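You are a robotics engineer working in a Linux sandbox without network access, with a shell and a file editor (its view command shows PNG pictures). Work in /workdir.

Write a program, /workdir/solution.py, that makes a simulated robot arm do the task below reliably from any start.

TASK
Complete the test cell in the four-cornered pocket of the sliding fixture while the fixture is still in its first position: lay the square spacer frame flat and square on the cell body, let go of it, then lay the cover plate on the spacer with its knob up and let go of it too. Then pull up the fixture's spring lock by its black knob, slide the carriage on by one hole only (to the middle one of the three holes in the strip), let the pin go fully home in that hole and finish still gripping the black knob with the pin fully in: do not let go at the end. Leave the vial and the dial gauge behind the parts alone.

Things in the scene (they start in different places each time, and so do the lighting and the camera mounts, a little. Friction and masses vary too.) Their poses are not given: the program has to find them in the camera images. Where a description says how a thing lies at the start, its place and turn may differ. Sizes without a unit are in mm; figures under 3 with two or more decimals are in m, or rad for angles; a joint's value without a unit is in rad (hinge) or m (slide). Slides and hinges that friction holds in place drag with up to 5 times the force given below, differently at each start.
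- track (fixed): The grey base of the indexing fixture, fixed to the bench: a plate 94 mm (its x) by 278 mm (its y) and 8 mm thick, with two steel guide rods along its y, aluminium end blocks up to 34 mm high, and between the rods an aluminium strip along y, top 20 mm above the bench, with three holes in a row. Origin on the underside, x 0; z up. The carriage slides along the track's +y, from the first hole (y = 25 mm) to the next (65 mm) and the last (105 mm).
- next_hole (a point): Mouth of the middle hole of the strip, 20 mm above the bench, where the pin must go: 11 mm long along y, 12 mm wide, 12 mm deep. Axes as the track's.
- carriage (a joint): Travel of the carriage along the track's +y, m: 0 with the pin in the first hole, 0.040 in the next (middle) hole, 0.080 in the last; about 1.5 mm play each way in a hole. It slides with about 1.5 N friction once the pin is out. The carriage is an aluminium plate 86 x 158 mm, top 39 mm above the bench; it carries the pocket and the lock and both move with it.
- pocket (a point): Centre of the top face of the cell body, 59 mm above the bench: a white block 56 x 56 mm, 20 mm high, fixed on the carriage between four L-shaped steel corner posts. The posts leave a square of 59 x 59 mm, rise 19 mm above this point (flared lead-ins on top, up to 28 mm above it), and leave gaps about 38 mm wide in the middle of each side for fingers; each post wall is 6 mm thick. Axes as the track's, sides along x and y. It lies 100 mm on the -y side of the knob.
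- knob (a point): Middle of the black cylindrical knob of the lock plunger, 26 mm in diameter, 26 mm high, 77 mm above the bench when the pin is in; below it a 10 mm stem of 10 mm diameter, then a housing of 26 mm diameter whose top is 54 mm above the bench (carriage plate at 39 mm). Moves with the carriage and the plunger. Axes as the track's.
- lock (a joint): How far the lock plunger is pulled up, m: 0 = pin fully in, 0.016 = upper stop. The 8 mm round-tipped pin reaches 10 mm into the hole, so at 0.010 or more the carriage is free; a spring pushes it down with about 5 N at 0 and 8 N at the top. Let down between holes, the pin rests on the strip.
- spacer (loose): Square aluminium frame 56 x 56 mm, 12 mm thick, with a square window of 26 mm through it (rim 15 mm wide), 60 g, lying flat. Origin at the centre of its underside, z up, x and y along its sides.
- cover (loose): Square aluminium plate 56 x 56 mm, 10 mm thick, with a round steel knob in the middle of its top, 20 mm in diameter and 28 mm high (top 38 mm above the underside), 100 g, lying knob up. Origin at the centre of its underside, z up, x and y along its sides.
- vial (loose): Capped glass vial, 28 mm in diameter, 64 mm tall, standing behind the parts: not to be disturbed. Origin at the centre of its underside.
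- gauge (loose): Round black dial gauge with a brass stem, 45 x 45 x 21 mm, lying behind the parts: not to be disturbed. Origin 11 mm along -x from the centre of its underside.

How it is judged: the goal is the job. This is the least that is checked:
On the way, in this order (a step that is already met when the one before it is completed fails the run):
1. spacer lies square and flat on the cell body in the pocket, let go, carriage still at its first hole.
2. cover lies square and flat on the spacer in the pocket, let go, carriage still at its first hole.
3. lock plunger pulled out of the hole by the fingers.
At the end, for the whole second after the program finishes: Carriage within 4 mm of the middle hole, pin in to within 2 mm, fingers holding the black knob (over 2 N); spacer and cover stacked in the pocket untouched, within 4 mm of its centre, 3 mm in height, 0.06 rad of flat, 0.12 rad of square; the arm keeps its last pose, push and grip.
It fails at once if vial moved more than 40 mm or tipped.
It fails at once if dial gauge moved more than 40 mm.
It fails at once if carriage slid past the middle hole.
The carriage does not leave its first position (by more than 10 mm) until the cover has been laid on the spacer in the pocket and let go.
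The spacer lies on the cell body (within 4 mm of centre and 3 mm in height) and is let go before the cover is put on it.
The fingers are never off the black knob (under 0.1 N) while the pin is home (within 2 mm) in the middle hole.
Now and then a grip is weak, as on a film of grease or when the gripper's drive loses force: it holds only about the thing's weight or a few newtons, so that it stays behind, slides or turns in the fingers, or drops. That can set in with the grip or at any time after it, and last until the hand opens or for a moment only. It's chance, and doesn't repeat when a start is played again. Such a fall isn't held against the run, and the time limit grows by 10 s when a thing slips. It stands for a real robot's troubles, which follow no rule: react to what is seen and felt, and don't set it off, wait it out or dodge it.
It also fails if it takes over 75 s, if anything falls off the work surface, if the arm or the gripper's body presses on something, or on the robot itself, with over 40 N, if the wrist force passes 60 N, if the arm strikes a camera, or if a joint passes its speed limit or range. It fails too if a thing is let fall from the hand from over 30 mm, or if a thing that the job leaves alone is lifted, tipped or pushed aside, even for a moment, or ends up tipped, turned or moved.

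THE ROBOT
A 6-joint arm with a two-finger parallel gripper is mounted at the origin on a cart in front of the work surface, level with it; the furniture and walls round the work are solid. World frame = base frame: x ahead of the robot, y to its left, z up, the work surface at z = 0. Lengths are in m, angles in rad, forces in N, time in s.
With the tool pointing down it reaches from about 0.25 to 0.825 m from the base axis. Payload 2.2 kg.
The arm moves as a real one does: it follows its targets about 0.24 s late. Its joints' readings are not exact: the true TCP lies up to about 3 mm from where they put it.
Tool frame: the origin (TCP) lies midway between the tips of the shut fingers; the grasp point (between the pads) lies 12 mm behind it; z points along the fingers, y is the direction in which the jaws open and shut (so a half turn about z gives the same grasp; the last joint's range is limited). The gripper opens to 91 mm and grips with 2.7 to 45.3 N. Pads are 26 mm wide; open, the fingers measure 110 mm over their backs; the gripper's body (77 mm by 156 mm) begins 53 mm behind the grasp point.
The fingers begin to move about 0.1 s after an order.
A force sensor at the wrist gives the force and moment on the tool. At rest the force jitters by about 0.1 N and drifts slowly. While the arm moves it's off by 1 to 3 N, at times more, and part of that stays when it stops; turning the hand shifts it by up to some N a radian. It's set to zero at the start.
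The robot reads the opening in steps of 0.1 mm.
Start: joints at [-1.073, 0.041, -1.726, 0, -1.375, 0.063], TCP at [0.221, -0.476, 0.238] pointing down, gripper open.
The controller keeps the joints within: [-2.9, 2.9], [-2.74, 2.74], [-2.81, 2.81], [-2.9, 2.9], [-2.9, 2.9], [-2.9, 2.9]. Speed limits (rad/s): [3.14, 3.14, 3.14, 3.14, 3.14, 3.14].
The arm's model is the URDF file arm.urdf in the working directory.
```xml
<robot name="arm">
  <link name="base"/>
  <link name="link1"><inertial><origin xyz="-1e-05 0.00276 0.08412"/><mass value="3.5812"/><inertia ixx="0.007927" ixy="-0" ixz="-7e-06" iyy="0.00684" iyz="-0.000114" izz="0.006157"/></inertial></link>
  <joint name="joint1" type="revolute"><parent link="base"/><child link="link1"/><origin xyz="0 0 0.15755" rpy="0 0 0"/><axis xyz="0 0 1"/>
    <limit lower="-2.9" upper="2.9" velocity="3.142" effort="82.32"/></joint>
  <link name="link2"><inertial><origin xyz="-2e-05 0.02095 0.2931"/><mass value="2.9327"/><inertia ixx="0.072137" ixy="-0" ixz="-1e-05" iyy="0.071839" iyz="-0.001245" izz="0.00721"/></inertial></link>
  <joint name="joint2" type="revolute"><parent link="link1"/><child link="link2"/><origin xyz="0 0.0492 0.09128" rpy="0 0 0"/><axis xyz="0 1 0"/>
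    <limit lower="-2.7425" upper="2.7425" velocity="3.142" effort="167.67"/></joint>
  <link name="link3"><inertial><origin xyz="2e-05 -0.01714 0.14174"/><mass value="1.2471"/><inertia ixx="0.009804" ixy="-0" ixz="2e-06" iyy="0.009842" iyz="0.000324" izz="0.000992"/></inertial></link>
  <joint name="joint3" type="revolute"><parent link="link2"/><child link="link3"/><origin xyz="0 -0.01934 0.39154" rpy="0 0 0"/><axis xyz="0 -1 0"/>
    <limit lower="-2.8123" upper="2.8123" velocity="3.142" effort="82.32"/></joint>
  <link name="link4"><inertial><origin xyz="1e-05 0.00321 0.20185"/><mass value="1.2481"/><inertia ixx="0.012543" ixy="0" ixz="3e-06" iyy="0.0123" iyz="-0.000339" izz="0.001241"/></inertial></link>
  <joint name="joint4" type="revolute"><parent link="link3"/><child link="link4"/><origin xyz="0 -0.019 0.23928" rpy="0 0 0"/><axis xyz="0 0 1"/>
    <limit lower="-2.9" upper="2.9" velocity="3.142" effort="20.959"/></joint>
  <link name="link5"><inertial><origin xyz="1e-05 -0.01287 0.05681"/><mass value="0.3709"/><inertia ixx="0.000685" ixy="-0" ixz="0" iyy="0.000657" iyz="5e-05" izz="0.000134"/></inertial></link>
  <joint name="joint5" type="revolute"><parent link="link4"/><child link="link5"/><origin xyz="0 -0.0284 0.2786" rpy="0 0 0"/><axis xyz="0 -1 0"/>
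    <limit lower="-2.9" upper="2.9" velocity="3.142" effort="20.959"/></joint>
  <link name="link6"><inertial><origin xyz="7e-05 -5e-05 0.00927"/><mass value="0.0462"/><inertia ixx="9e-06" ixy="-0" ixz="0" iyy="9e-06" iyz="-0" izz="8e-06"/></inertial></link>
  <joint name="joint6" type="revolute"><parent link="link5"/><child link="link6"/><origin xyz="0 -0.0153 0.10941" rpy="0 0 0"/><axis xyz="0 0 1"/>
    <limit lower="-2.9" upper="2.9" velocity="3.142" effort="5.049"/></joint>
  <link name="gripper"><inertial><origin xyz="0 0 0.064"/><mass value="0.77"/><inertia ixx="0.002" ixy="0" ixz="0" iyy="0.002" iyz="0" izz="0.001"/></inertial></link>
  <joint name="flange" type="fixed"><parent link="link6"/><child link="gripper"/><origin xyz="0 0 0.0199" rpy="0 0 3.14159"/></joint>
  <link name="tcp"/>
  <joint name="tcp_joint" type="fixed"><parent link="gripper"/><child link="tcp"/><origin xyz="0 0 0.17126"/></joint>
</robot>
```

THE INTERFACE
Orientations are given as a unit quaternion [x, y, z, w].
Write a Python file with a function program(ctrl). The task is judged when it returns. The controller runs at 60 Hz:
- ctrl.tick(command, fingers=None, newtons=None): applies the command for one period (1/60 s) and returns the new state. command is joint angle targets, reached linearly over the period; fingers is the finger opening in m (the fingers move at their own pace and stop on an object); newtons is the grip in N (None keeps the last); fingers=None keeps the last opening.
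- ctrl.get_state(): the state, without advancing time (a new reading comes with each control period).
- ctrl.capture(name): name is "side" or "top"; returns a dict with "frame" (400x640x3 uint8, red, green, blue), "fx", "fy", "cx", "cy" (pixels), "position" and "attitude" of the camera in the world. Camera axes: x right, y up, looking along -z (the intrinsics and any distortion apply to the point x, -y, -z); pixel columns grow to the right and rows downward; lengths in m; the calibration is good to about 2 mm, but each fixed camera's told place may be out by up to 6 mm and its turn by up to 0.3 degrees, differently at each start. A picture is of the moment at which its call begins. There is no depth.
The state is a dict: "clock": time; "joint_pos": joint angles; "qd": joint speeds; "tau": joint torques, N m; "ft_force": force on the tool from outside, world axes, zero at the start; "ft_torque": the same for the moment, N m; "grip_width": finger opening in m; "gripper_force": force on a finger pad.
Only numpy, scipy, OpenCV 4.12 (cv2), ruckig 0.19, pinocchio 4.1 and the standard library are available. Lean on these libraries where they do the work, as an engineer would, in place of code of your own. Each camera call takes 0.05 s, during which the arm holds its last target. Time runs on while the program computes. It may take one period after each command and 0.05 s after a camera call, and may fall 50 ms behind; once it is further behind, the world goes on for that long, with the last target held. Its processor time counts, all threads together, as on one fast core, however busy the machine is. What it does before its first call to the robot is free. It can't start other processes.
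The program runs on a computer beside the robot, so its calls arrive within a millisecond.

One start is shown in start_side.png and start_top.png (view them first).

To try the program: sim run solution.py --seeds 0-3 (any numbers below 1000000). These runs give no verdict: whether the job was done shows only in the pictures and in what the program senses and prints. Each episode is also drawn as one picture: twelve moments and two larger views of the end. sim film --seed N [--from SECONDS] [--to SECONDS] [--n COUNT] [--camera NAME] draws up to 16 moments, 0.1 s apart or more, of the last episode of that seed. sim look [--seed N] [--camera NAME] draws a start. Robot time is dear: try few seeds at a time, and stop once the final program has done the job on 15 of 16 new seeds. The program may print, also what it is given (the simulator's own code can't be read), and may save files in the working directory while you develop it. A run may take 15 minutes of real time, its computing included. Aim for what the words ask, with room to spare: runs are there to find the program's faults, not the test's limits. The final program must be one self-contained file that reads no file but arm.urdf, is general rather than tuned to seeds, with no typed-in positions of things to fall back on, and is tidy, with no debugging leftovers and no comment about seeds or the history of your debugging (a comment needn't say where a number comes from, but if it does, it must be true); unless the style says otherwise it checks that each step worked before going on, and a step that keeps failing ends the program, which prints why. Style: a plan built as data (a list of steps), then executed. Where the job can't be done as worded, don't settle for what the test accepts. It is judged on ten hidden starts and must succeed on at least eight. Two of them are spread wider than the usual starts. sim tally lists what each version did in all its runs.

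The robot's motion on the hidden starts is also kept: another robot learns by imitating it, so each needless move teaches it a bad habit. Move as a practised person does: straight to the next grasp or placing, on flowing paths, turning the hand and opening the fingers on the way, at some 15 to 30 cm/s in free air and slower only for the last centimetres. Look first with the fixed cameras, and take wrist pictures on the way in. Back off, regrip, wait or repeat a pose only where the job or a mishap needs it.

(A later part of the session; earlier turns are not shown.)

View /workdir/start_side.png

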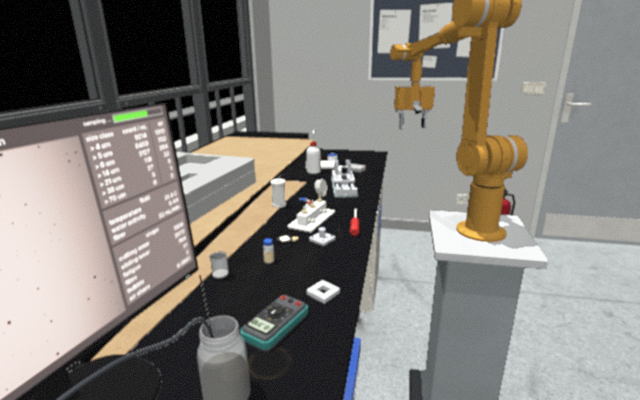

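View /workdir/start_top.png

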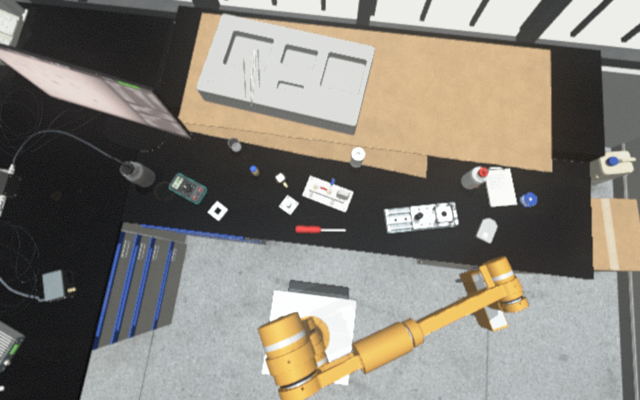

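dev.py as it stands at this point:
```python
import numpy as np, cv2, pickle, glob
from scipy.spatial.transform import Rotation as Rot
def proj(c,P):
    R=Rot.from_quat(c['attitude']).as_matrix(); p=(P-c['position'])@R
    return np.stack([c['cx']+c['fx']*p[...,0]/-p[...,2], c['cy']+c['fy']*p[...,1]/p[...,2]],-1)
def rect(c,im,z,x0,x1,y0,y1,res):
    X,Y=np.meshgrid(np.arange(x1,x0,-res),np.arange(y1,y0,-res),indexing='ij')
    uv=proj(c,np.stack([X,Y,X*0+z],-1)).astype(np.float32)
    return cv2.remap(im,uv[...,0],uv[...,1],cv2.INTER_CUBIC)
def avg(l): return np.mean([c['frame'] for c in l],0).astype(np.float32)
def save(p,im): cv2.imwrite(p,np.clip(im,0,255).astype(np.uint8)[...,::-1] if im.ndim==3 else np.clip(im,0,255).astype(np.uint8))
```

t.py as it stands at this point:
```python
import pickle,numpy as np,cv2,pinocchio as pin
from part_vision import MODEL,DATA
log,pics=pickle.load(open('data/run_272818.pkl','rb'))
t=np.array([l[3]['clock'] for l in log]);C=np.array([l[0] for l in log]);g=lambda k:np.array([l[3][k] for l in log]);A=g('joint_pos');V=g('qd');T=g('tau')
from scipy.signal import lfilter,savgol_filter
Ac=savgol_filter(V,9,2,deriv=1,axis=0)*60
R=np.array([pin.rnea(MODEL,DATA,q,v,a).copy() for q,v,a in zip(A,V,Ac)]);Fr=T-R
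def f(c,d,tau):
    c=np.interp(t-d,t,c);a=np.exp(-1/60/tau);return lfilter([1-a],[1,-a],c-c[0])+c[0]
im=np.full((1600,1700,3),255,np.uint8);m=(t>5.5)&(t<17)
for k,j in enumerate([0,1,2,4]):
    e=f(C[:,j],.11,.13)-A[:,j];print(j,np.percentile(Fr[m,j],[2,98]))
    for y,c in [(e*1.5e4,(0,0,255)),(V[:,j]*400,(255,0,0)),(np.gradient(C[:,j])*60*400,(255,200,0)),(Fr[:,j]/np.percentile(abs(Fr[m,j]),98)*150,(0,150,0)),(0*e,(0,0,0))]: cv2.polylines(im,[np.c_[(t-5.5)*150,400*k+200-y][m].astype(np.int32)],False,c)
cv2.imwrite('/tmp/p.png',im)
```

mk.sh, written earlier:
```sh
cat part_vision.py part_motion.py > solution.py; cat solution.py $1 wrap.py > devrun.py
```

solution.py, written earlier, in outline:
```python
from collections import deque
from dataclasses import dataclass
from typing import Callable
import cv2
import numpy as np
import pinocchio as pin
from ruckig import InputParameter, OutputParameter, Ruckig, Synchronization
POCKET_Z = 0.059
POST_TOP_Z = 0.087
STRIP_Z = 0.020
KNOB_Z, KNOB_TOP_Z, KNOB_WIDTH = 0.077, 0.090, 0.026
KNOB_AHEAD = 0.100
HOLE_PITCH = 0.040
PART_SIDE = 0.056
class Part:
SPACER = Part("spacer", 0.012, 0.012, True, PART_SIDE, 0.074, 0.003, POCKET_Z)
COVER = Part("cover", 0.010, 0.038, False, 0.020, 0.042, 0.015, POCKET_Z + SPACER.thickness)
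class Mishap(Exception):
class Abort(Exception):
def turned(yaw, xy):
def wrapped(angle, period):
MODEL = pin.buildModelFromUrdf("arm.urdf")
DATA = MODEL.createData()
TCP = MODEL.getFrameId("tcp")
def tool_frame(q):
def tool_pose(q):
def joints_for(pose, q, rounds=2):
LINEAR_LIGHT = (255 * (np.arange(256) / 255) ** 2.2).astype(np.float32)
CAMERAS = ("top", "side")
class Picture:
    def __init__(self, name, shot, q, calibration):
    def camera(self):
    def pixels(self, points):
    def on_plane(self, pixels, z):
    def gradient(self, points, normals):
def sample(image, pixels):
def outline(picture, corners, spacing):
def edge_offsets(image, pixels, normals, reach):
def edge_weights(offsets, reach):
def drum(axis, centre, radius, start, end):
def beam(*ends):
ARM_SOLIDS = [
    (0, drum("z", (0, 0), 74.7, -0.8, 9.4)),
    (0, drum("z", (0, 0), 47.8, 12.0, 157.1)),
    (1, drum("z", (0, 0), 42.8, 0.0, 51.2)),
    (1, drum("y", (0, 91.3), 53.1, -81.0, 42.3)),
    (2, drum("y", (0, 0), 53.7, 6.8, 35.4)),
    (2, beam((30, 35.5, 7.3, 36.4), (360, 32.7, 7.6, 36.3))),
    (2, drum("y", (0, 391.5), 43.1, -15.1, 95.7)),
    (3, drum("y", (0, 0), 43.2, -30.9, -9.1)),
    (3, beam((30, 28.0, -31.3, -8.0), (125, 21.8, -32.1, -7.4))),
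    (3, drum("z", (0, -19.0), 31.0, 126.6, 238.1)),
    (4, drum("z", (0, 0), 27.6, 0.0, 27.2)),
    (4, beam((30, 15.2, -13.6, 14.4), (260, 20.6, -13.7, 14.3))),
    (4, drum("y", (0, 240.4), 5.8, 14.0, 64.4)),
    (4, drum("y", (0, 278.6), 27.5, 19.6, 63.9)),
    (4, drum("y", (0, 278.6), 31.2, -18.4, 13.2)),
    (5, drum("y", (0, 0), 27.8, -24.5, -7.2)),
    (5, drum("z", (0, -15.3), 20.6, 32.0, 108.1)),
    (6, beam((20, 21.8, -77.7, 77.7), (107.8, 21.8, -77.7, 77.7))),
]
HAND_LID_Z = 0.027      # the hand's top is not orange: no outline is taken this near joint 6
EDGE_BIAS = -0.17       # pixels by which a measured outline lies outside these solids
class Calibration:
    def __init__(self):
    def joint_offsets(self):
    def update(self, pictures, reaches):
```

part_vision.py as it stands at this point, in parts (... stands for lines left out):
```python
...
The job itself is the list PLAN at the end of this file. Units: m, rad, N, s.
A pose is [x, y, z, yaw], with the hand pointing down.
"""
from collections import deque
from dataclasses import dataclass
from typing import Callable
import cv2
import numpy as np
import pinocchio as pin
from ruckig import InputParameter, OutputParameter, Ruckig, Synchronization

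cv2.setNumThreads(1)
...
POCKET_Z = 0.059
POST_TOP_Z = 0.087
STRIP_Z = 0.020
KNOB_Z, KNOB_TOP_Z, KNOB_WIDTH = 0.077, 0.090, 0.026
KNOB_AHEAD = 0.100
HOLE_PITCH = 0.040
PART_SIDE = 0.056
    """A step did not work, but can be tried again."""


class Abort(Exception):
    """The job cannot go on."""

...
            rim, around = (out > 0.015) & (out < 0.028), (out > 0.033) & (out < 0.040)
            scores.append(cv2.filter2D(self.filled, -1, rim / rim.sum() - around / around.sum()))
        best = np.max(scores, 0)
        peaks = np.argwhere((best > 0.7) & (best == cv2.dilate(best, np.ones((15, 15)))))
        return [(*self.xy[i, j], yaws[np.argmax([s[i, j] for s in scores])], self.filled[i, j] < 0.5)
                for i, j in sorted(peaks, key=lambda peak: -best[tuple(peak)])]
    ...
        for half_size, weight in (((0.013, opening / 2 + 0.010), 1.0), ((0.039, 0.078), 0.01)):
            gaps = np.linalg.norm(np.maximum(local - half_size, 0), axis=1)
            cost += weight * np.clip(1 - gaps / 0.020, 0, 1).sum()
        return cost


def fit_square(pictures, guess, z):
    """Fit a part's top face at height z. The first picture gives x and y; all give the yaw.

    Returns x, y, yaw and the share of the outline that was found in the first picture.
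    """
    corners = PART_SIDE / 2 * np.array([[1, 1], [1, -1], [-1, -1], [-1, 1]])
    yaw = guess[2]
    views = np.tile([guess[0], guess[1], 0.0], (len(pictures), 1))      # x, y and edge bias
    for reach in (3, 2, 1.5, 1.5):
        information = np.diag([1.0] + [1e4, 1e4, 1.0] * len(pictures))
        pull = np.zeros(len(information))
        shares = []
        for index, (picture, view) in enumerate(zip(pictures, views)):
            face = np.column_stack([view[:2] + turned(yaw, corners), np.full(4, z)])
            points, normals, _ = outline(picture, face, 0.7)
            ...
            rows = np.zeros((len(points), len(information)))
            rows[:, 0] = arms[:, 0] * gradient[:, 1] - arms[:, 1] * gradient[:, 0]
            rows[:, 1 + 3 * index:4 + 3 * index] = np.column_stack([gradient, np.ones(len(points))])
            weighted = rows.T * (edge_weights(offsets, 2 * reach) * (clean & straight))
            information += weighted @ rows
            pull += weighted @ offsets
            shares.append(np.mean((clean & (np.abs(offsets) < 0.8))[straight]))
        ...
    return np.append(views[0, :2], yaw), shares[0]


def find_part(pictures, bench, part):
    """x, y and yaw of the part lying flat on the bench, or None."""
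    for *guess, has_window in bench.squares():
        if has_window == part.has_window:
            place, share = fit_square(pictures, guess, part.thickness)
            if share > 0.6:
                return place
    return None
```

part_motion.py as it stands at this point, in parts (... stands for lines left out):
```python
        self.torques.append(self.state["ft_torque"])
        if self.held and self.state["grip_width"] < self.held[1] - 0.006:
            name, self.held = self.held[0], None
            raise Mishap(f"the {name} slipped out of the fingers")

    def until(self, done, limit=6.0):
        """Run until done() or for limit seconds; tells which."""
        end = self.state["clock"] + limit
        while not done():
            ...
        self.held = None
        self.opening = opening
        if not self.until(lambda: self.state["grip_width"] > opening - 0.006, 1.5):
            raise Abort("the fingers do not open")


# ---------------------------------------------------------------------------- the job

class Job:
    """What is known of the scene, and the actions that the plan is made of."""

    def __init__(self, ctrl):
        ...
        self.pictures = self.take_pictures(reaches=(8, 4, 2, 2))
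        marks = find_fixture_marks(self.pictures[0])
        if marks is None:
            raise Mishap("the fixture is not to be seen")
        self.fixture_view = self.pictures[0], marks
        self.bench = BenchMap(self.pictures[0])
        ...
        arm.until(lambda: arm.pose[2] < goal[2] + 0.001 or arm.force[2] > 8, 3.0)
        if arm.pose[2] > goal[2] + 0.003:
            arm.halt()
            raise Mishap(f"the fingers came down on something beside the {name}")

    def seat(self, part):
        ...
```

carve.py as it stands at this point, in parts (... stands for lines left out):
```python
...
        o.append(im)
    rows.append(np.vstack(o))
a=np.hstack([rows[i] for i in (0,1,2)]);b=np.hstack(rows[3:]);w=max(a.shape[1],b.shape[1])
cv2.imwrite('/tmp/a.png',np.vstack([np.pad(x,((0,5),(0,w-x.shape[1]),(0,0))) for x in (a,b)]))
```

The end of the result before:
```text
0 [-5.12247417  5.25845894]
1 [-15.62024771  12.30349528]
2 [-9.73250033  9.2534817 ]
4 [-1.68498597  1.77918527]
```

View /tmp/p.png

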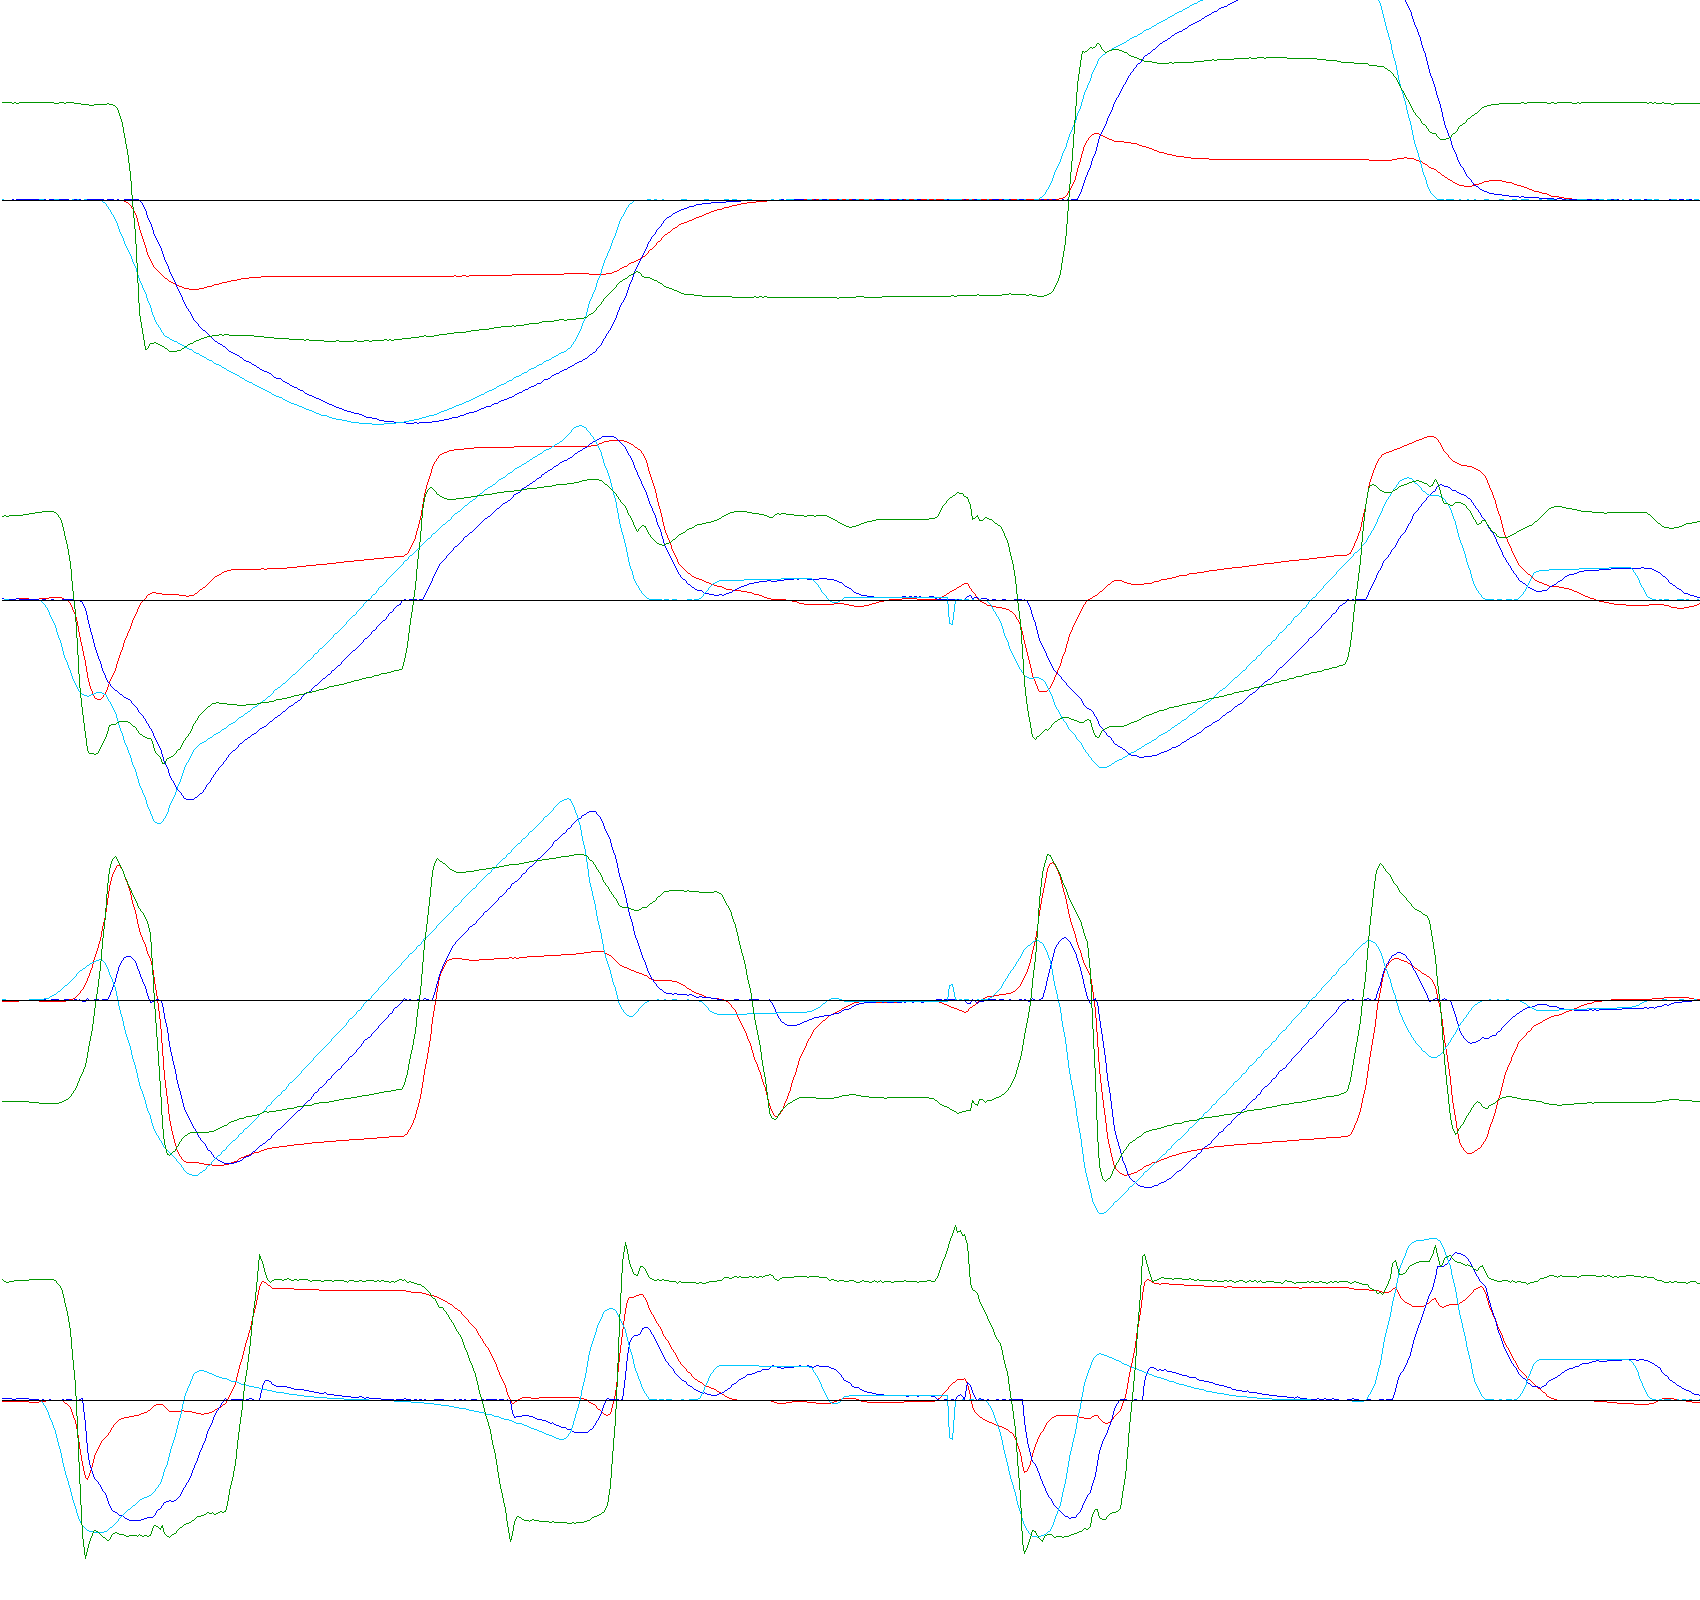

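```bash
cd /workdir; python3 - <<'E'
s=open('part_vision.py').read()
s=s.replace("from ruckig import InputParameter, OutputParameter, Ruckig, Synchronization","from ruckig import ControlInterface, InputParameter, OutputParameter, Ruckig")
s=s.replace("KNOB_Z, KNOB_TOP_Z, KNOB_WIDTH = 0.077, 0.090, 0.026","KNOB_Z, KNOB_TOP_Z, KNOB_WIDTH = 0.077, 0.090, 0.026\nPIN_FREE, PIN_STOP = 0.010, 0.016")
s=s.replace("peaks = np.argwhere((best > 0.7)","peaks = np.argwhere((best > 0.55)")
s=s.replace('''        return cost

''','''        return cost

    def carry_route(self, start, end):
        """A smooth line from start to end, bowed just enough to keep a load over bare bench."""
        below = cv2.GaussianBlur(self.filled, (0, 0), PART_SIDE / 3 / self.CELL)
        way = end - start
        aside = turned(np.pi / 2, way)
        t = np.linspace(0, 1, 60)[:, None]
        bows = np.linspace(-0.4, 0.4, 21)
        first, second = (b.reshape(-1, 1, 1) for b in np.meshgrid(bows, bows))
        routes = start + t * way + 3 * t * (1 - t) * ((1 - t) * first + t * second) * aside
        steps = np.linalg.norm(np.diff(routes, axis=1), axis=-1)
        cluttered = sample(below, (routes[:, 1:] - self.xy[0, 0])[..., ::-1] / self.CELL)
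        return routes[(steps * (1 + cluttered)).sum(1).argmin()]

''')
s=s.replace('''            weighted = rows.T * (edge_weights(offsets, 2 * reach) * (clean & straight))
''','''            usable = clean & straight & (index == 0 or clean[straight].mean() > 0.5)
            weighted = rows.T * (edge_weights(offsets, 2 * reach) * usable)
''')
s=s.replace('''def find_part(pictures, bench, part):
    """x, y and yaw of the part lying flat on the bench, or None."""
    for *guess, has_window in bench.squares():
        if has_window == part.has_window:
            place, share = fit_square(pictures, guess, part.thickness)
            if share > 0.6:''','''def find_part(pictures, squares, part):
    """x, y and yaw of the part lying flat on the bench, or None."""
    for *guess, has_window in squares:
        if has_window == part.has_window:
            place, share = fit_square(pictures, guess, part.thickness)
            if share > 0.55:''')
open('part_vision.py','w').write(s)
E
cat > part_motion.py <<'E'


# ---------------------------------------------------------------------------- moving

PERIOD = 1 / 60
LAG = 0.24
TRAVEL_SPEED, CLIMB_SPEED, LOWER_SPEED, NEAR_SPEED, CREEP_SPEED = 0.28, 0.20, 0.13, 0.05, 0.012
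ACCELERATION = 0.9
TURN_AS_LENGTH = 0.15   # a radian of turn takes as long as this much travel
TRAVEL_Z = 0.150        # of the lowest point of the hand or its load, over the things on the bench
GRIP, FULL_GRIP = 30.0, 45.0
WRIST_RANGE = 2.7


class Glide:
    """Jerk-limited motion of one coordinate towards a target that may change on the way."""

    def __init__(self, position):
        self.generator = Ruckig(1, PERIOD)
        self.input, self.output = InputParameter(1), OutputParameter(1)
        self.input.max_acceleration, self.input.max_jerk = [ACCELERATION], [8 * ACCELERATION]
        self.input.current_position = [position]
        self.aim(position, NEAR_SPEED)

    @property
    def position(self):
        return self.input.current_position[0]

    @property
    def speed(self):
        return abs(self.input.current_velocity[0])

    @property
    def remaining(self):
        return abs(self.input.target_position[0] - self.position)

    def aim(self, target, speed):
        self.input.control_interface = ControlInterface.Position
        self.input.target_position, self.input.max_velocity = [target], [speed]

    def brake(self):
        self.input.control_interface = ControlInterface.Velocity

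    def step(self):
        self.generator.update(self.input, self.output)
        self.output.pass_to_input(self.input)


class Arm:
    """Runs the hand along a level route and up and down at once, so that the two blend.

    Its poses are those of the joint readings; Job.for_arm converts from the world.
    """

    def __init__(self, ctrl):
        self.ctrl = ctrl
        self.state = ctrl.get_state()
        self.command = np.array(self.state["joint_pos"])
        self.pose = tool_pose(self.command)
        self.opening, self.grip = self.state["grip_width"], GRIP
        self.held = None                # name and width of what must stay between the fingers
        self.forces = deque([np.zeros(3)], maxlen=12)
        self.zero = np.zeros(3)
        self.rest_here()

    def rest_here(self):
        """Make the place where the hand really is its target, which takes any push away."""
        self.route, self.run = self.pose[None, [0, 1, 3]], np.zeros(1)
        self.along, self.height = Glide(0.0), Glide(self.pose[2])
        self.past_targets = deque([self.pose], maxlen=round(LAG / PERIOD))
        self.steer = np.zeros(4)        # the direction in which to make up for yielding to a load
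        self.trim = np.zeros(4)

    @property
    def target(self):
        x, y, yaw = (np.interp(self.along.position, self.run, values) for values in self.route.T)
        return np.array([x, y, self.height.position, yaw])

    @property
    def force(self):
        return np.mean(list(self.forces)[-3:], 0) - self.zero

    @property
    def width(self):
        return self.state["grip_width"]

    @property
    def grip_is_weak(self):
        return self.state["gripper_force"] < 0.6 * GRIP

    def tare(self):
        self.zero = np.mean(self.forces, 0)

    def tick(self):
        self.along.step()
        self.height.step()
        target = self.target
        self.trim += 2.5 * PERIOD * self.steer * (self.steer @ (self.past_targets[0] - self.pose))
        self.trim = np.clip(self.trim, -0.010, 0.010)
        self.past_targets.append(target)
        self.command = joints_for(target + self.trim, self.command)
        self.state = self.ctrl.tick(self.command, self.opening, self.grip)
        self.pose = tool_pose(self.state["joint_pos"])
        self.forces.append(self.state["ft_force"])
        if self.held:
            name, width = self.held
            if self.grip_is_weak:
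                self.grip = FULL_GRIP
            if self.width < width - 0.006:
                self.held = None
                raise Slip(f"the {name} slipped out of the fingers")

    def until(self, done, limit=8.0):
        """Run until done() or for limit seconds; tells which."""
        end = self.state["clock"] + limit
        while not done():
            if self.state["clock"] >= end:
                return False
            self.tick()
        return True

    def wait(self, seconds):
        self.until(lambda: False, seconds)

    def stop(self):
        self.along.brake()
        self.height.brake()
        self.until(lambda: self.along.speed + self.height.speed < 1e-4)

    def head_for(self, goal, speed, route=None):
        """Set off level to goal, straight or along route, turning the hand on the way."""
        start = self.target
        xy = np.array([start[:2], goal[:2]]) if route is None else route
        run = np.append(0, np.cumsum(np.linalg.norm(np.diff(xy, axis=0), axis=1) + 1e-9))
        share = run / run[-1]
        self.route = np.column_stack([xy, start[3] + share * (goal[3] - start[3])])
        self.run = share * max(run[-1], TURN_AS_LENGTH * abs(goal[3] - start[3]))
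        self.along = Glide(0.0)
        self.along.aim(self.run[-1], speed)

    def travel(self, goal, clear_z, cruise_z, short_by, route=None):
        """Rise to cruise_z, leaving sideways once above clear_z. Returns short of goal, still moving."""
        self.height.aim(cruise_z, CLIMB_SPEED)
        self.until(lambda: self.height.position >= clear_z)
        self.head_for(goal, TRAVEL_SPEED, route)
        self.until(lambda: self.along.remaining < short_by)

    def sink(self, z, slow_z, speed):
        """Head down for z, at speed as far as slow_z. Returns from there on, still moving, slowly."""
        self.height.aim(z, speed)
        self.until(lambda: self.height.position - self.height.speed ** 2 / ACCELERATION <= slow_z)
        self.height.aim(z, NEAR_SPEED)
        self.tare()

    def reach_down(self, z, slow_z, name):
        """Bring the open fingers down to z on either side of something."""
        self.sink(z, slow_z, CLIMB_SPEED)
        self.until(lambda: self.pose[2] < z + 0.002 or self.force[2] > 10, 3.0)
        if self.pose[2] > z + 0.004:
            self.rest_here()
            raise Mishap(f"the fingers came down on something beside the {name}")

    def touch_down(self, z, slow_z):
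        """Come down until the hand bears on something, expected at z. Returns how much higher it is."""
        self.sink(z, slow_z, LOWER_SPEED)

        def bearing():
            stalled = self.height.position < self.pose[2] - 0.004 and np.abs(self.state["qd"]).max() < 0.02
            at_z = self.pose[2] < z + 0.0015
            return self.force[2] > (3 if at_z else 7 if stalled else 15)

        self.until(lambda: bearing() or self.height.remaining < 0.001)
        self.height.aim(z - 0.008, CREEP_SPEED)
        self.until(bearing, 1.5)
        self.rest_here()
        return self.pose[2] - z

    def close_on(self, name, width, meanwhile=lambda: None):
        self.opening, self.grip = 0.0, GRIP
        self.until(lambda: self.width < width + 0.008, 1.0)
        meanwhile()
        self.tick()
        firm = self.until(lambda: not self.grip_is_weak and self.width < width + 0.002, 0.5)
        if self.width < width - 0.003 or not firm:
            raise Mishap(f"the fingers got no firm hold of the {name}")
        self.held = name, width

    def open_to(self, opening):
        self.held = None
        self.opening = opening
        if not self.until(lambda: self.width > opening - 0.008, 1.5):
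            raise Abort("the fingers do not open")


# ---------------------------------------------------------------------------- the job

class Job:
    """What is known of the scene, and the actions that the plan is made of."""

    def __init__(self, ctrl):
        self.ctrl = ctrl
        self.arm = Arm(ctrl)
        self.calibration = Calibration()
        self.fixture_view = None    # a picture of the fixture, and its marks in it
        self.bench = None           # the latest map of the bench
        self.sightings = {}         # part -> pictures and its place in them, until it is touched
        self.last_near = None       # where the hand last had a part
        self.in_hand = None         # pose of the held part relative to the fingertips
        self.seated = set()         # the parts known to lie in the pocket
        self.knob = None            # pose of the hand on the black knob with the pin in the first hole
        self.carriage = 0.0         # travel of the carriage, as felt through the knob

    # -- helpers

    def take_pictures(self, reaches=(3, 2)):
        pictures = []
        for name in CAMERAS:
            q = np.array(self.ctrl.get_state()["joint_pos"])
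            pictures.append(Picture(name, self.ctrl.capture(name), q, self.calibration))
        self.calibration.update(pictures, reaches)
        return pictures

    def for_arm(self, xy, z, yaw):
        """The pose that the joint readings show when the fingertips truly are at this one."""
        q = self.arm.command.copy()
        q[0] = np.arctan2(xy[1], xy[0])
        q[5] = q[0] - yaw
        q = joints_for(np.array([*xy, z, yaw]), q, rounds=8)
        return tool_pose(q - self.calibration.joint_offsets)

    def true_pose(self):
        return tool_pose(self.arm.state["joint_pos"] + self.calibration.joint_offsets)

    def pocket(self):
        pose = fixture_pose(*self.fixture_view)
        return pose[:2], pose[2]

    def hand_yaw(self, xy, yaw, period, cost=lambda yaw: 0.0):
        """Of the yaws that equal yaw up to period, the one with the least turn plus cost."""
        now = self.arm.target[3]
        yaws = now + wrapped(yaw - now, period) + period * np.arange(-2, 3)
        yaws = yaws[np.abs(yaws - np.arctan2(xy[1], xy[0])) < WRIST_RANGE]
        return min(yaws, key=lambda option: abs(option - now) + cost(option))

    def look_for(self, parts, pictures):
        self.bench = BenchMap(pictures[0])
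        squares = self.bench.squares()
        for part in parts:
            place = find_part(pictures, squares, part)
            if place is not None:
                self.sightings[part] = pictures, place

    # -- looking

    def survey(self):
        pictures = self.take_pictures(reaches=(8, 4, 2, 2))
        marks = find_fixture_marks(pictures[0])
        if marks is None:
            raise Mishap("the fixture is not to be seen")
        self.fixture_view = pictures[0], marks
        self.look_for((SPACER, COVER), pictures)
        if len(self.sightings) < 2:
            raise Mishap("the spacer and the cover are not both to be seen")

    def find(self, part):
        """After a mishap, move the arm out of the top camera's way and look for the part again."""
        arm = self.arm
        inwards = -np.sign(self.last_near[1]) if part not in self.sightings else 0
        for aside in (0.20 * inwards, -0.17 * inwards):
            if part in self.sightings:
                return
            arm.open_to(max(arm.opening, part.opening))
            xy = self.last_near + (0, aside)
            xy *= min(1, 0.7 / np.linalg.norm(xy))
            goal = self.for_arm(xy, TRAVEL_Z, self.hand_yaw(xy, arm.target[3], np.pi / 2))
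            arm.travel(goal, TRAVEL_Z - 0.020, max(TRAVEL_Z, arm.target[2]), 0.001)
            arm.wait(LAG)
            self.look_for([part], self.take_pictures())
        if part not in self.sightings:
            raise Abort(f"the {part.name} does not lie flat anywhere on the bench")

    # -- the two parts

    def pick(self, part):
        arm = self.arm
        pictures, place = self.sightings.pop(part)
        place, _ = fit_square(pictures, place, part.thickness)
        self.last_near = place[:2]
        yaw = self.hand_yaw(place, place[2], np.pi / 2,
                            lambda yaw: self.bench.crowding(place[:2], yaw, part.opening))
        goal = self.for_arm(place[:2], part.tip_z, yaw)
        arm.travel(goal, POST_TOP_Z + 0.005, TRAVEL_Z, 0.070)
        arm.opening = part.opening
        arm.reach_down(goal[2], part.height + 0.008, part.name)
        arm.close_on(part.name, part.width, self.take_pictures)

        # The jaws centre the part, and square it too if they hold its sides.
        place, _ = fit_square(pictures, place, part.thickness)
        hand = self.true_pose()
        along_pads = turned(-hand[3], place[:2] - hand[:2])[0]
        twist = 0.0 if part.width == PART_SIDE else wrapped(place[2] - hand[3], np.pi / 2)
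        self.in_hand = np.array([along_pads, 0.0, -hand[2], twist])

    def lay(self, part, period):
        """Carry the part to the pocket, set it down and let go; period is that of the hand's yaw."""
        arm = self.arm
        pocket, square = self.pocket()
        yaw = self.hand_yaw(pocket, square - self.in_hand[3], period)
        tips = -self.in_hand[2]
        goal = self.for_arm(pocket - turned(yaw, self.in_hand[:2]), part.seat_z + tips, yaw)
        route = self.bench.carry_route(arm.target[:2], goal[:2])
        try:
            arm.travel(goal, 0.050 + tips, TRAVEL_Z + tips, 0.015, route)
            high_by = arm.touch_down(goal[2], POST_TOP_Z + 0.008 + tips)
        except Slip:
            self.last_near = arm.pose[:2]
            if np.linalg.norm(self.last_near - goal[:2]) > PART_SIDE:
                raise
            print(f"the {part.name} slipped out over the pocket")
            arm.stop()
            return
        arm.open_to(part.width + 0.020)
        self.last_near = pocket
        print("DBG seat", part.name, high_by * 1e3, self.in_hand * 1e3)

        # Between the straight walls of the posts a plate can only come to lie flat.
        if -0.002 < high_by < 0.005:
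            self.seated.add(part)

    def make_sure(self, part):
        """If the part was not felt to reach its seat, press on it, and centre it if it stands high."""
        for attempt in range(3):
            if part in self.seated:
                return
            high_by = self.press_on(part)
            print("DBG press", high_by)
            if abs(high_by) < 0.002:
                self.seated.add(part)
            elif high_by < -0.005:
                raise Mishap(f"the {part.name} is not in the pocket")
            elif attempt < 2:
                self.centre(part, high_by, attempt * np.pi / 2)
        if part not in self.seated:
            raise Abort(f"the {part.name} will not go down into the pocket")

    def hover_over_pocket(self, part, z, opening, turn=0.0):
        """Bring the fingers over the pocket, above the part, and return their pose at height z."""
        arm = self.arm
        pocket, square = self.pocket()
        yaw = self.hand_yaw(pocket, square, np.pi / 2)
        goal = self.for_arm(pocket, z, self.hand_yaw(pocket, yaw + turn, np.pi))
        clear_z = POST_TOP_Z + part.height + 0.005
        arm.travel(goal, clear_z - 0.003, max(clear_z, arm.target[2]), 0.001)
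        arm.opening = opening
        arm.until(lambda: abs(arm.width - opening) < 0.003, 1.5)
        return goal

    def press_on(self, part):
        """Press on the part's face with both fingertips; returns how much too high it lies."""
        goal = self.hover_over_pocket(part, part.seat_z + part.thickness, 0.036)
        return self.arm.touch_down(goal[2], POST_TOP_Z + part.height)

    def centre(self, part, high_by, turn):
        """Close the jaws on the sides of a part that is caught on the posts, and open them again."""
        arm = self.arm
        z = np.clip(part.seat_z + high_by - 0.008, part.seat_z + 0.003, POST_TOP_Z - 0.004)
        goal = self.hover_over_pocket(part, z, 0.090, turn)
        arm.sink(goal[2], POST_TOP_Z + part.thickness, LOWER_SPEED)
        arm.until(lambda: arm.pose[2] < goal[2] + 0.002 or arm.force[2] > 10, 3.0)
        arm.rest_here()
        arm.opening, arm.grip = PART_SIDE - 0.002, GRIP / 2
        arm.wait(0.8)
        arm.open_to(PART_SIDE + 0.020)

    # -- the lock

    def track_way(self):
        return np.array([*turned(self.pocket()[1], (0, 1)), 0, 0])

    def feel_carriage(self):
        """Update the carriage's travel: the hand's, less what the knob has pushed the jaws apart."""
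        arm = self.arm
        self.carriage = self.track_way() @ (arm.pose - self.knob) - max(arm.width - KNOB_WIDTH, 0) / 2
        return self.carriage

    def grip_knob(self):
        """Take the knob low, with the jaws along the track, so that it cannot leave them if it slips."""
        arm = self.arm
        opening = KNOB_WIDTH + 0.020
        if self.knob is None:
            pocket, square = self.pocket()
            xy = pocket + turned(square, (0, KNOB_AHEAD))
            goal = self.knob = self.for_arm(xy, KNOB_Z - 0.017, self.hand_yaw(xy, square, np.pi))
            over_cover = COVER.seat_z + COVER.height
            arm.travel(goal, over_cover, over_cover + 0.015, 0.030)
            arm.opening = opening
        else:
            on_strip = self.carriage > 0.004
            goal = self.knob + self.carriage * self.track_way() + (0, 0, PIN_FREE * on_strip, 0)
            arm.open_to(max(opening, arm.width + 0.010))
            arm.rest_here()
            arm.head_for(goal, NEAR_SPEED)
            arm.until(lambda: arm.along.remaining < 0.001)
        arm.reach_down(goal[2], KNOB_TOP_Z, "black knob")
        arm.close_on("black knob", KNOB_WIDTH, arm.tare)

    def pull_lock(self):
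        arm = self.arm
        arm.height.aim(self.knob[2] + PIN_STOP + 0.003, NEAR_SPEED)
        arm.until(lambda: arm.height.remaining < 0.001)
        arm.height.aim(self.knob[2] + PIN_STOP + 0.012, CREEP_SPEED)
        out = arm.until(lambda: arm.pose[2] > self.knob[2] + PIN_FREE + 0.002, 1.5)
        arm.height.brake()
        print("DBG pulled", (arm.pose - self.knob) * 1e3, (arm.target - self.knob) * 1e3, arm.force)
        if not out:
            raise Mishap("the lock does not come up")
        if arm.force[2] > -4 or arm.grip_is_weak:
            raise Slip("the black knob slipped down in the fingers")

    def slide(self):
        arm = self.arm
        way = self.track_way()
        arm.head_for(self.knob + HOLE_PITCH * way, NEAR_SPEED)
        arm.steer = way

        def stuck():
            return arm.force @ way[:3] < -22 or arm.width > KNOB_WIDTH + 0.003

        def there():
            return self.feel_carriage() > HOLE_PITCH - 0.0008

        arm.until(lambda: there() or stuck(), 3.0)
        print("DBG slid", self.carriage * 1e3, (arm.pose - self.knob) * 1e3, arm.trim * 1e3, arm.force)
        if there():
            return
        arm.rest_here()
        arm.wait(LAG + 0.1)
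        if self.feel_carriage() < HOLE_PITCH - 0.007:
            raise Mishap("the carriage does not follow the hand")

        # The pin may drop home at any moment now, so push on without letting go.
        arm.head_for(arm.target + 0.030 * way, CREEP_SPEED)
        arm.until(lambda: there() or arm.force @ way[:3] < -22, 3.0)
        arm.rest_here()
        if self.feel_carriage() < HOLE_PITCH - 0.003:
            raise Abort("the carriage stops short of the middle hole")

    def let_pin_home(self):
        """Lower the knob until the fingers no longer carry the spring, and stay there."""
        arm = self.arm
        way = self.track_way()

        def lift():
            return arm.pose[2] - self.knob[2]

        def down():
            return arm.force[2] > (1 if lift() < 0.002 else 6) or lift() < -0.002

        arm.height.aim(self.knob[2], 0.035)
        arm.until(lambda: down() or arm.height.remaining < 0.001)
        arm.steer = np.zeros(4)
        arm.height.aim(self.knob[2] - 0.008, CREEP_SPEED)
        arm.until(down, 1.5)
        arm.height.aim(arm.pose[2] - 0.002, NEAR_SPEED)

        # A knob that stops high has slid in the fingers, or its pin is on the rim: rock it in.
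        middle = arm.target
        for shift in (0.004, -0.004, 0.0):
            if lift() > 0.004 and not arm.grip_is_weak:
                arm.head_for(middle + shift * way, 2 * CREEP_SPEED)
                arm.until(lambda: arm.along.remaining < 1e-4)
                arm.wait(LAG)
        arm.wait(LAG)
        print("DBG home", self.feel_carriage() * 1e3, lift() * 1e3, arm.force, arm.width)
        if arm.force[2] < -3.5:
            raise Mishap("the fingers still carry the spring")
        if abs(self.feel_carriage() - HOLE_PITCH) > 0.004:
            raise Abort("the carriage is not at the middle hole")


# ---------------------------------------------------------------------------- the plan

@dataclass(frozen=True)
class Step:
    name: str
    action: Callable
    arguments: tuple = ()
    back_to: str = ""       # the step to go on from after a mishap, if not this one


PLAN = [
    Step("survey the bench", Job.survey),
    Step("find the spacer", Job.find, (SPACER,)),
    Step("pick up the spacer", Job.pick, (SPACER,), back_to="find the spacer"),
    Step("lay the spacer in the pocket", Job.lay, (SPACER, np.pi / 2), back_to="find the spacer"),
    Step("make sure of the spacer", Job.make_sure, (SPACER,), back_to="find the spacer"),
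    Step("find the cover", Job.find, (COVER,)),
    Step("pick up the cover", Job.pick, (COVER,), back_to="find the cover"),
    Step("lay the cover on the spacer", Job.lay, (COVER, np.pi), back_to="find the cover"),
    Step("make sure of the cover", Job.make_sure, (COVER,), back_to="find the cover"),
    Step("grip the black knob", Job.grip_knob),
    Step("pull up the lock", Job.pull_lock, back_to="grip the black knob"),
    Step("slide to the middle hole", Job.slide, back_to="grip the black knob"),
    Step("let the pin go home", Job.let_pin_home),
]
MOST_MISHAPS = 4        # in any one step


def program(ctrl):
    job = Job(ctrl)
    names = [step.name for step in PLAN]
    mishaps = Counter()
    index = 0
    while index < len(PLAN):
        step = PLAN[index]
        try:
            step.action(job, *step.arguments)
            index += 1
        except Mishap as mishap:
            mishaps[step.name] += 1
            print(f"{job.arm.state['clock']:.1f} s, {step.name}: {mishap}")
            if mishaps[step.name] == MOST_MISHAPS:
                print(f"Stopped: '{step.name}' failed {MOST_MISHAPS} times.")
                return
            job.arm.stop()
            index = names.index(step.back_to or step.name)
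        except Abort as reason:
            print(f"Stopped at '{step.name}': {reason}.")
            return
    print("Done: the cell is stacked and the pin is home in the middle hole.")
E
python3 - <<'E'
s=open('/workdir/part_vision.py').read()
s=s.replace("from collections import deque","from collections import Counter, deque")
s=s.replace('''class Abort(''','''class Slip(Mishap):
    """The fingers lost their hold."""


class Abort(''')
open('/workdir/part_vision.py','w').write(s)
E
sh mk.sh; cat > t.py <<'E'
import pickle,glob,time
from solution import *
import dev
o=[]
for f in sorted(glob.glob('data/g*')):
    d=pickle.load(open(f,'rb'));q0=np.array([-1.0734,.04163,-1.72705,.00013,-1.3746,.0626])
    c=Calibration();P=[Picture(n,d[n][0],q0,c) for n in CAMERAS];c.update(P,(8,4,2,2))
    b=BenchMap(P[0]);sq=b.squares();fx=fixture_pose(P[0],find_fixture_marks(P[0]));print(len(sq))
    im=cv2.cvtColor(cv2.resize((b.filled*255).astype(np.uint8),None,fx=3,fy=3),cv2.COLOR_GRAY2BGR)
    px=lambda xy:((xy-b.xy[0,0])/b.CELL*3+1)[...,::-1].astype(np.int32)
    for part in (SPACER,COVER):
        p=find_part(P,sq,part);t=time.process_time();r=b.carry_route(p[:2],fx[:2]);t=time.process_time()-t
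        cv2.polylines(im,[px(r)],False,(0,0,255),2);print(t,np.linalg.norm(np.diff(r,axis=0),axis=1).sum()/np.linalg.norm(r[0]-r[-1]),[round(b.crowding(p[:2],p[2]+k*np.pi/2,part.opening),2) for k in (0,1)])
    o.append(im[40:420][::-1,::-1])
cv2.imwrite('/tmp/a.png',np.vstack(o))
E
python3 t.py
```

View /tmp/a.png

```text
7
0.0036091110000000537 1.061113227057084 [np.float64(0.97), np.float64(42.93)]
0.003718193000000092 1.082105197772615 [np.float64(0.0), np.float64(0.0)]
7
0.0039919100000000984 1.0330621959142001 [np.float64(3.68), np.float64(9.84)]
0.0040110300000000265 1.0611132270570838 [np.float64(0.0), np.float64(0.77)]
7
0.003639737999999948 1.0151357755621349 [np.float64(0.5), np.float64(0.0)]
0.0037387840000002726 1.0365622396398368 [np.float64(0.0), np.float64(1.13)]
7
0.004261565999999828 1.022500394244771 [np.float64(0.12), np.float64(0.0)]
0.0040354099999997395 1.0365622396398368 [np.float64(0.2), np.float64(0.11)]
```

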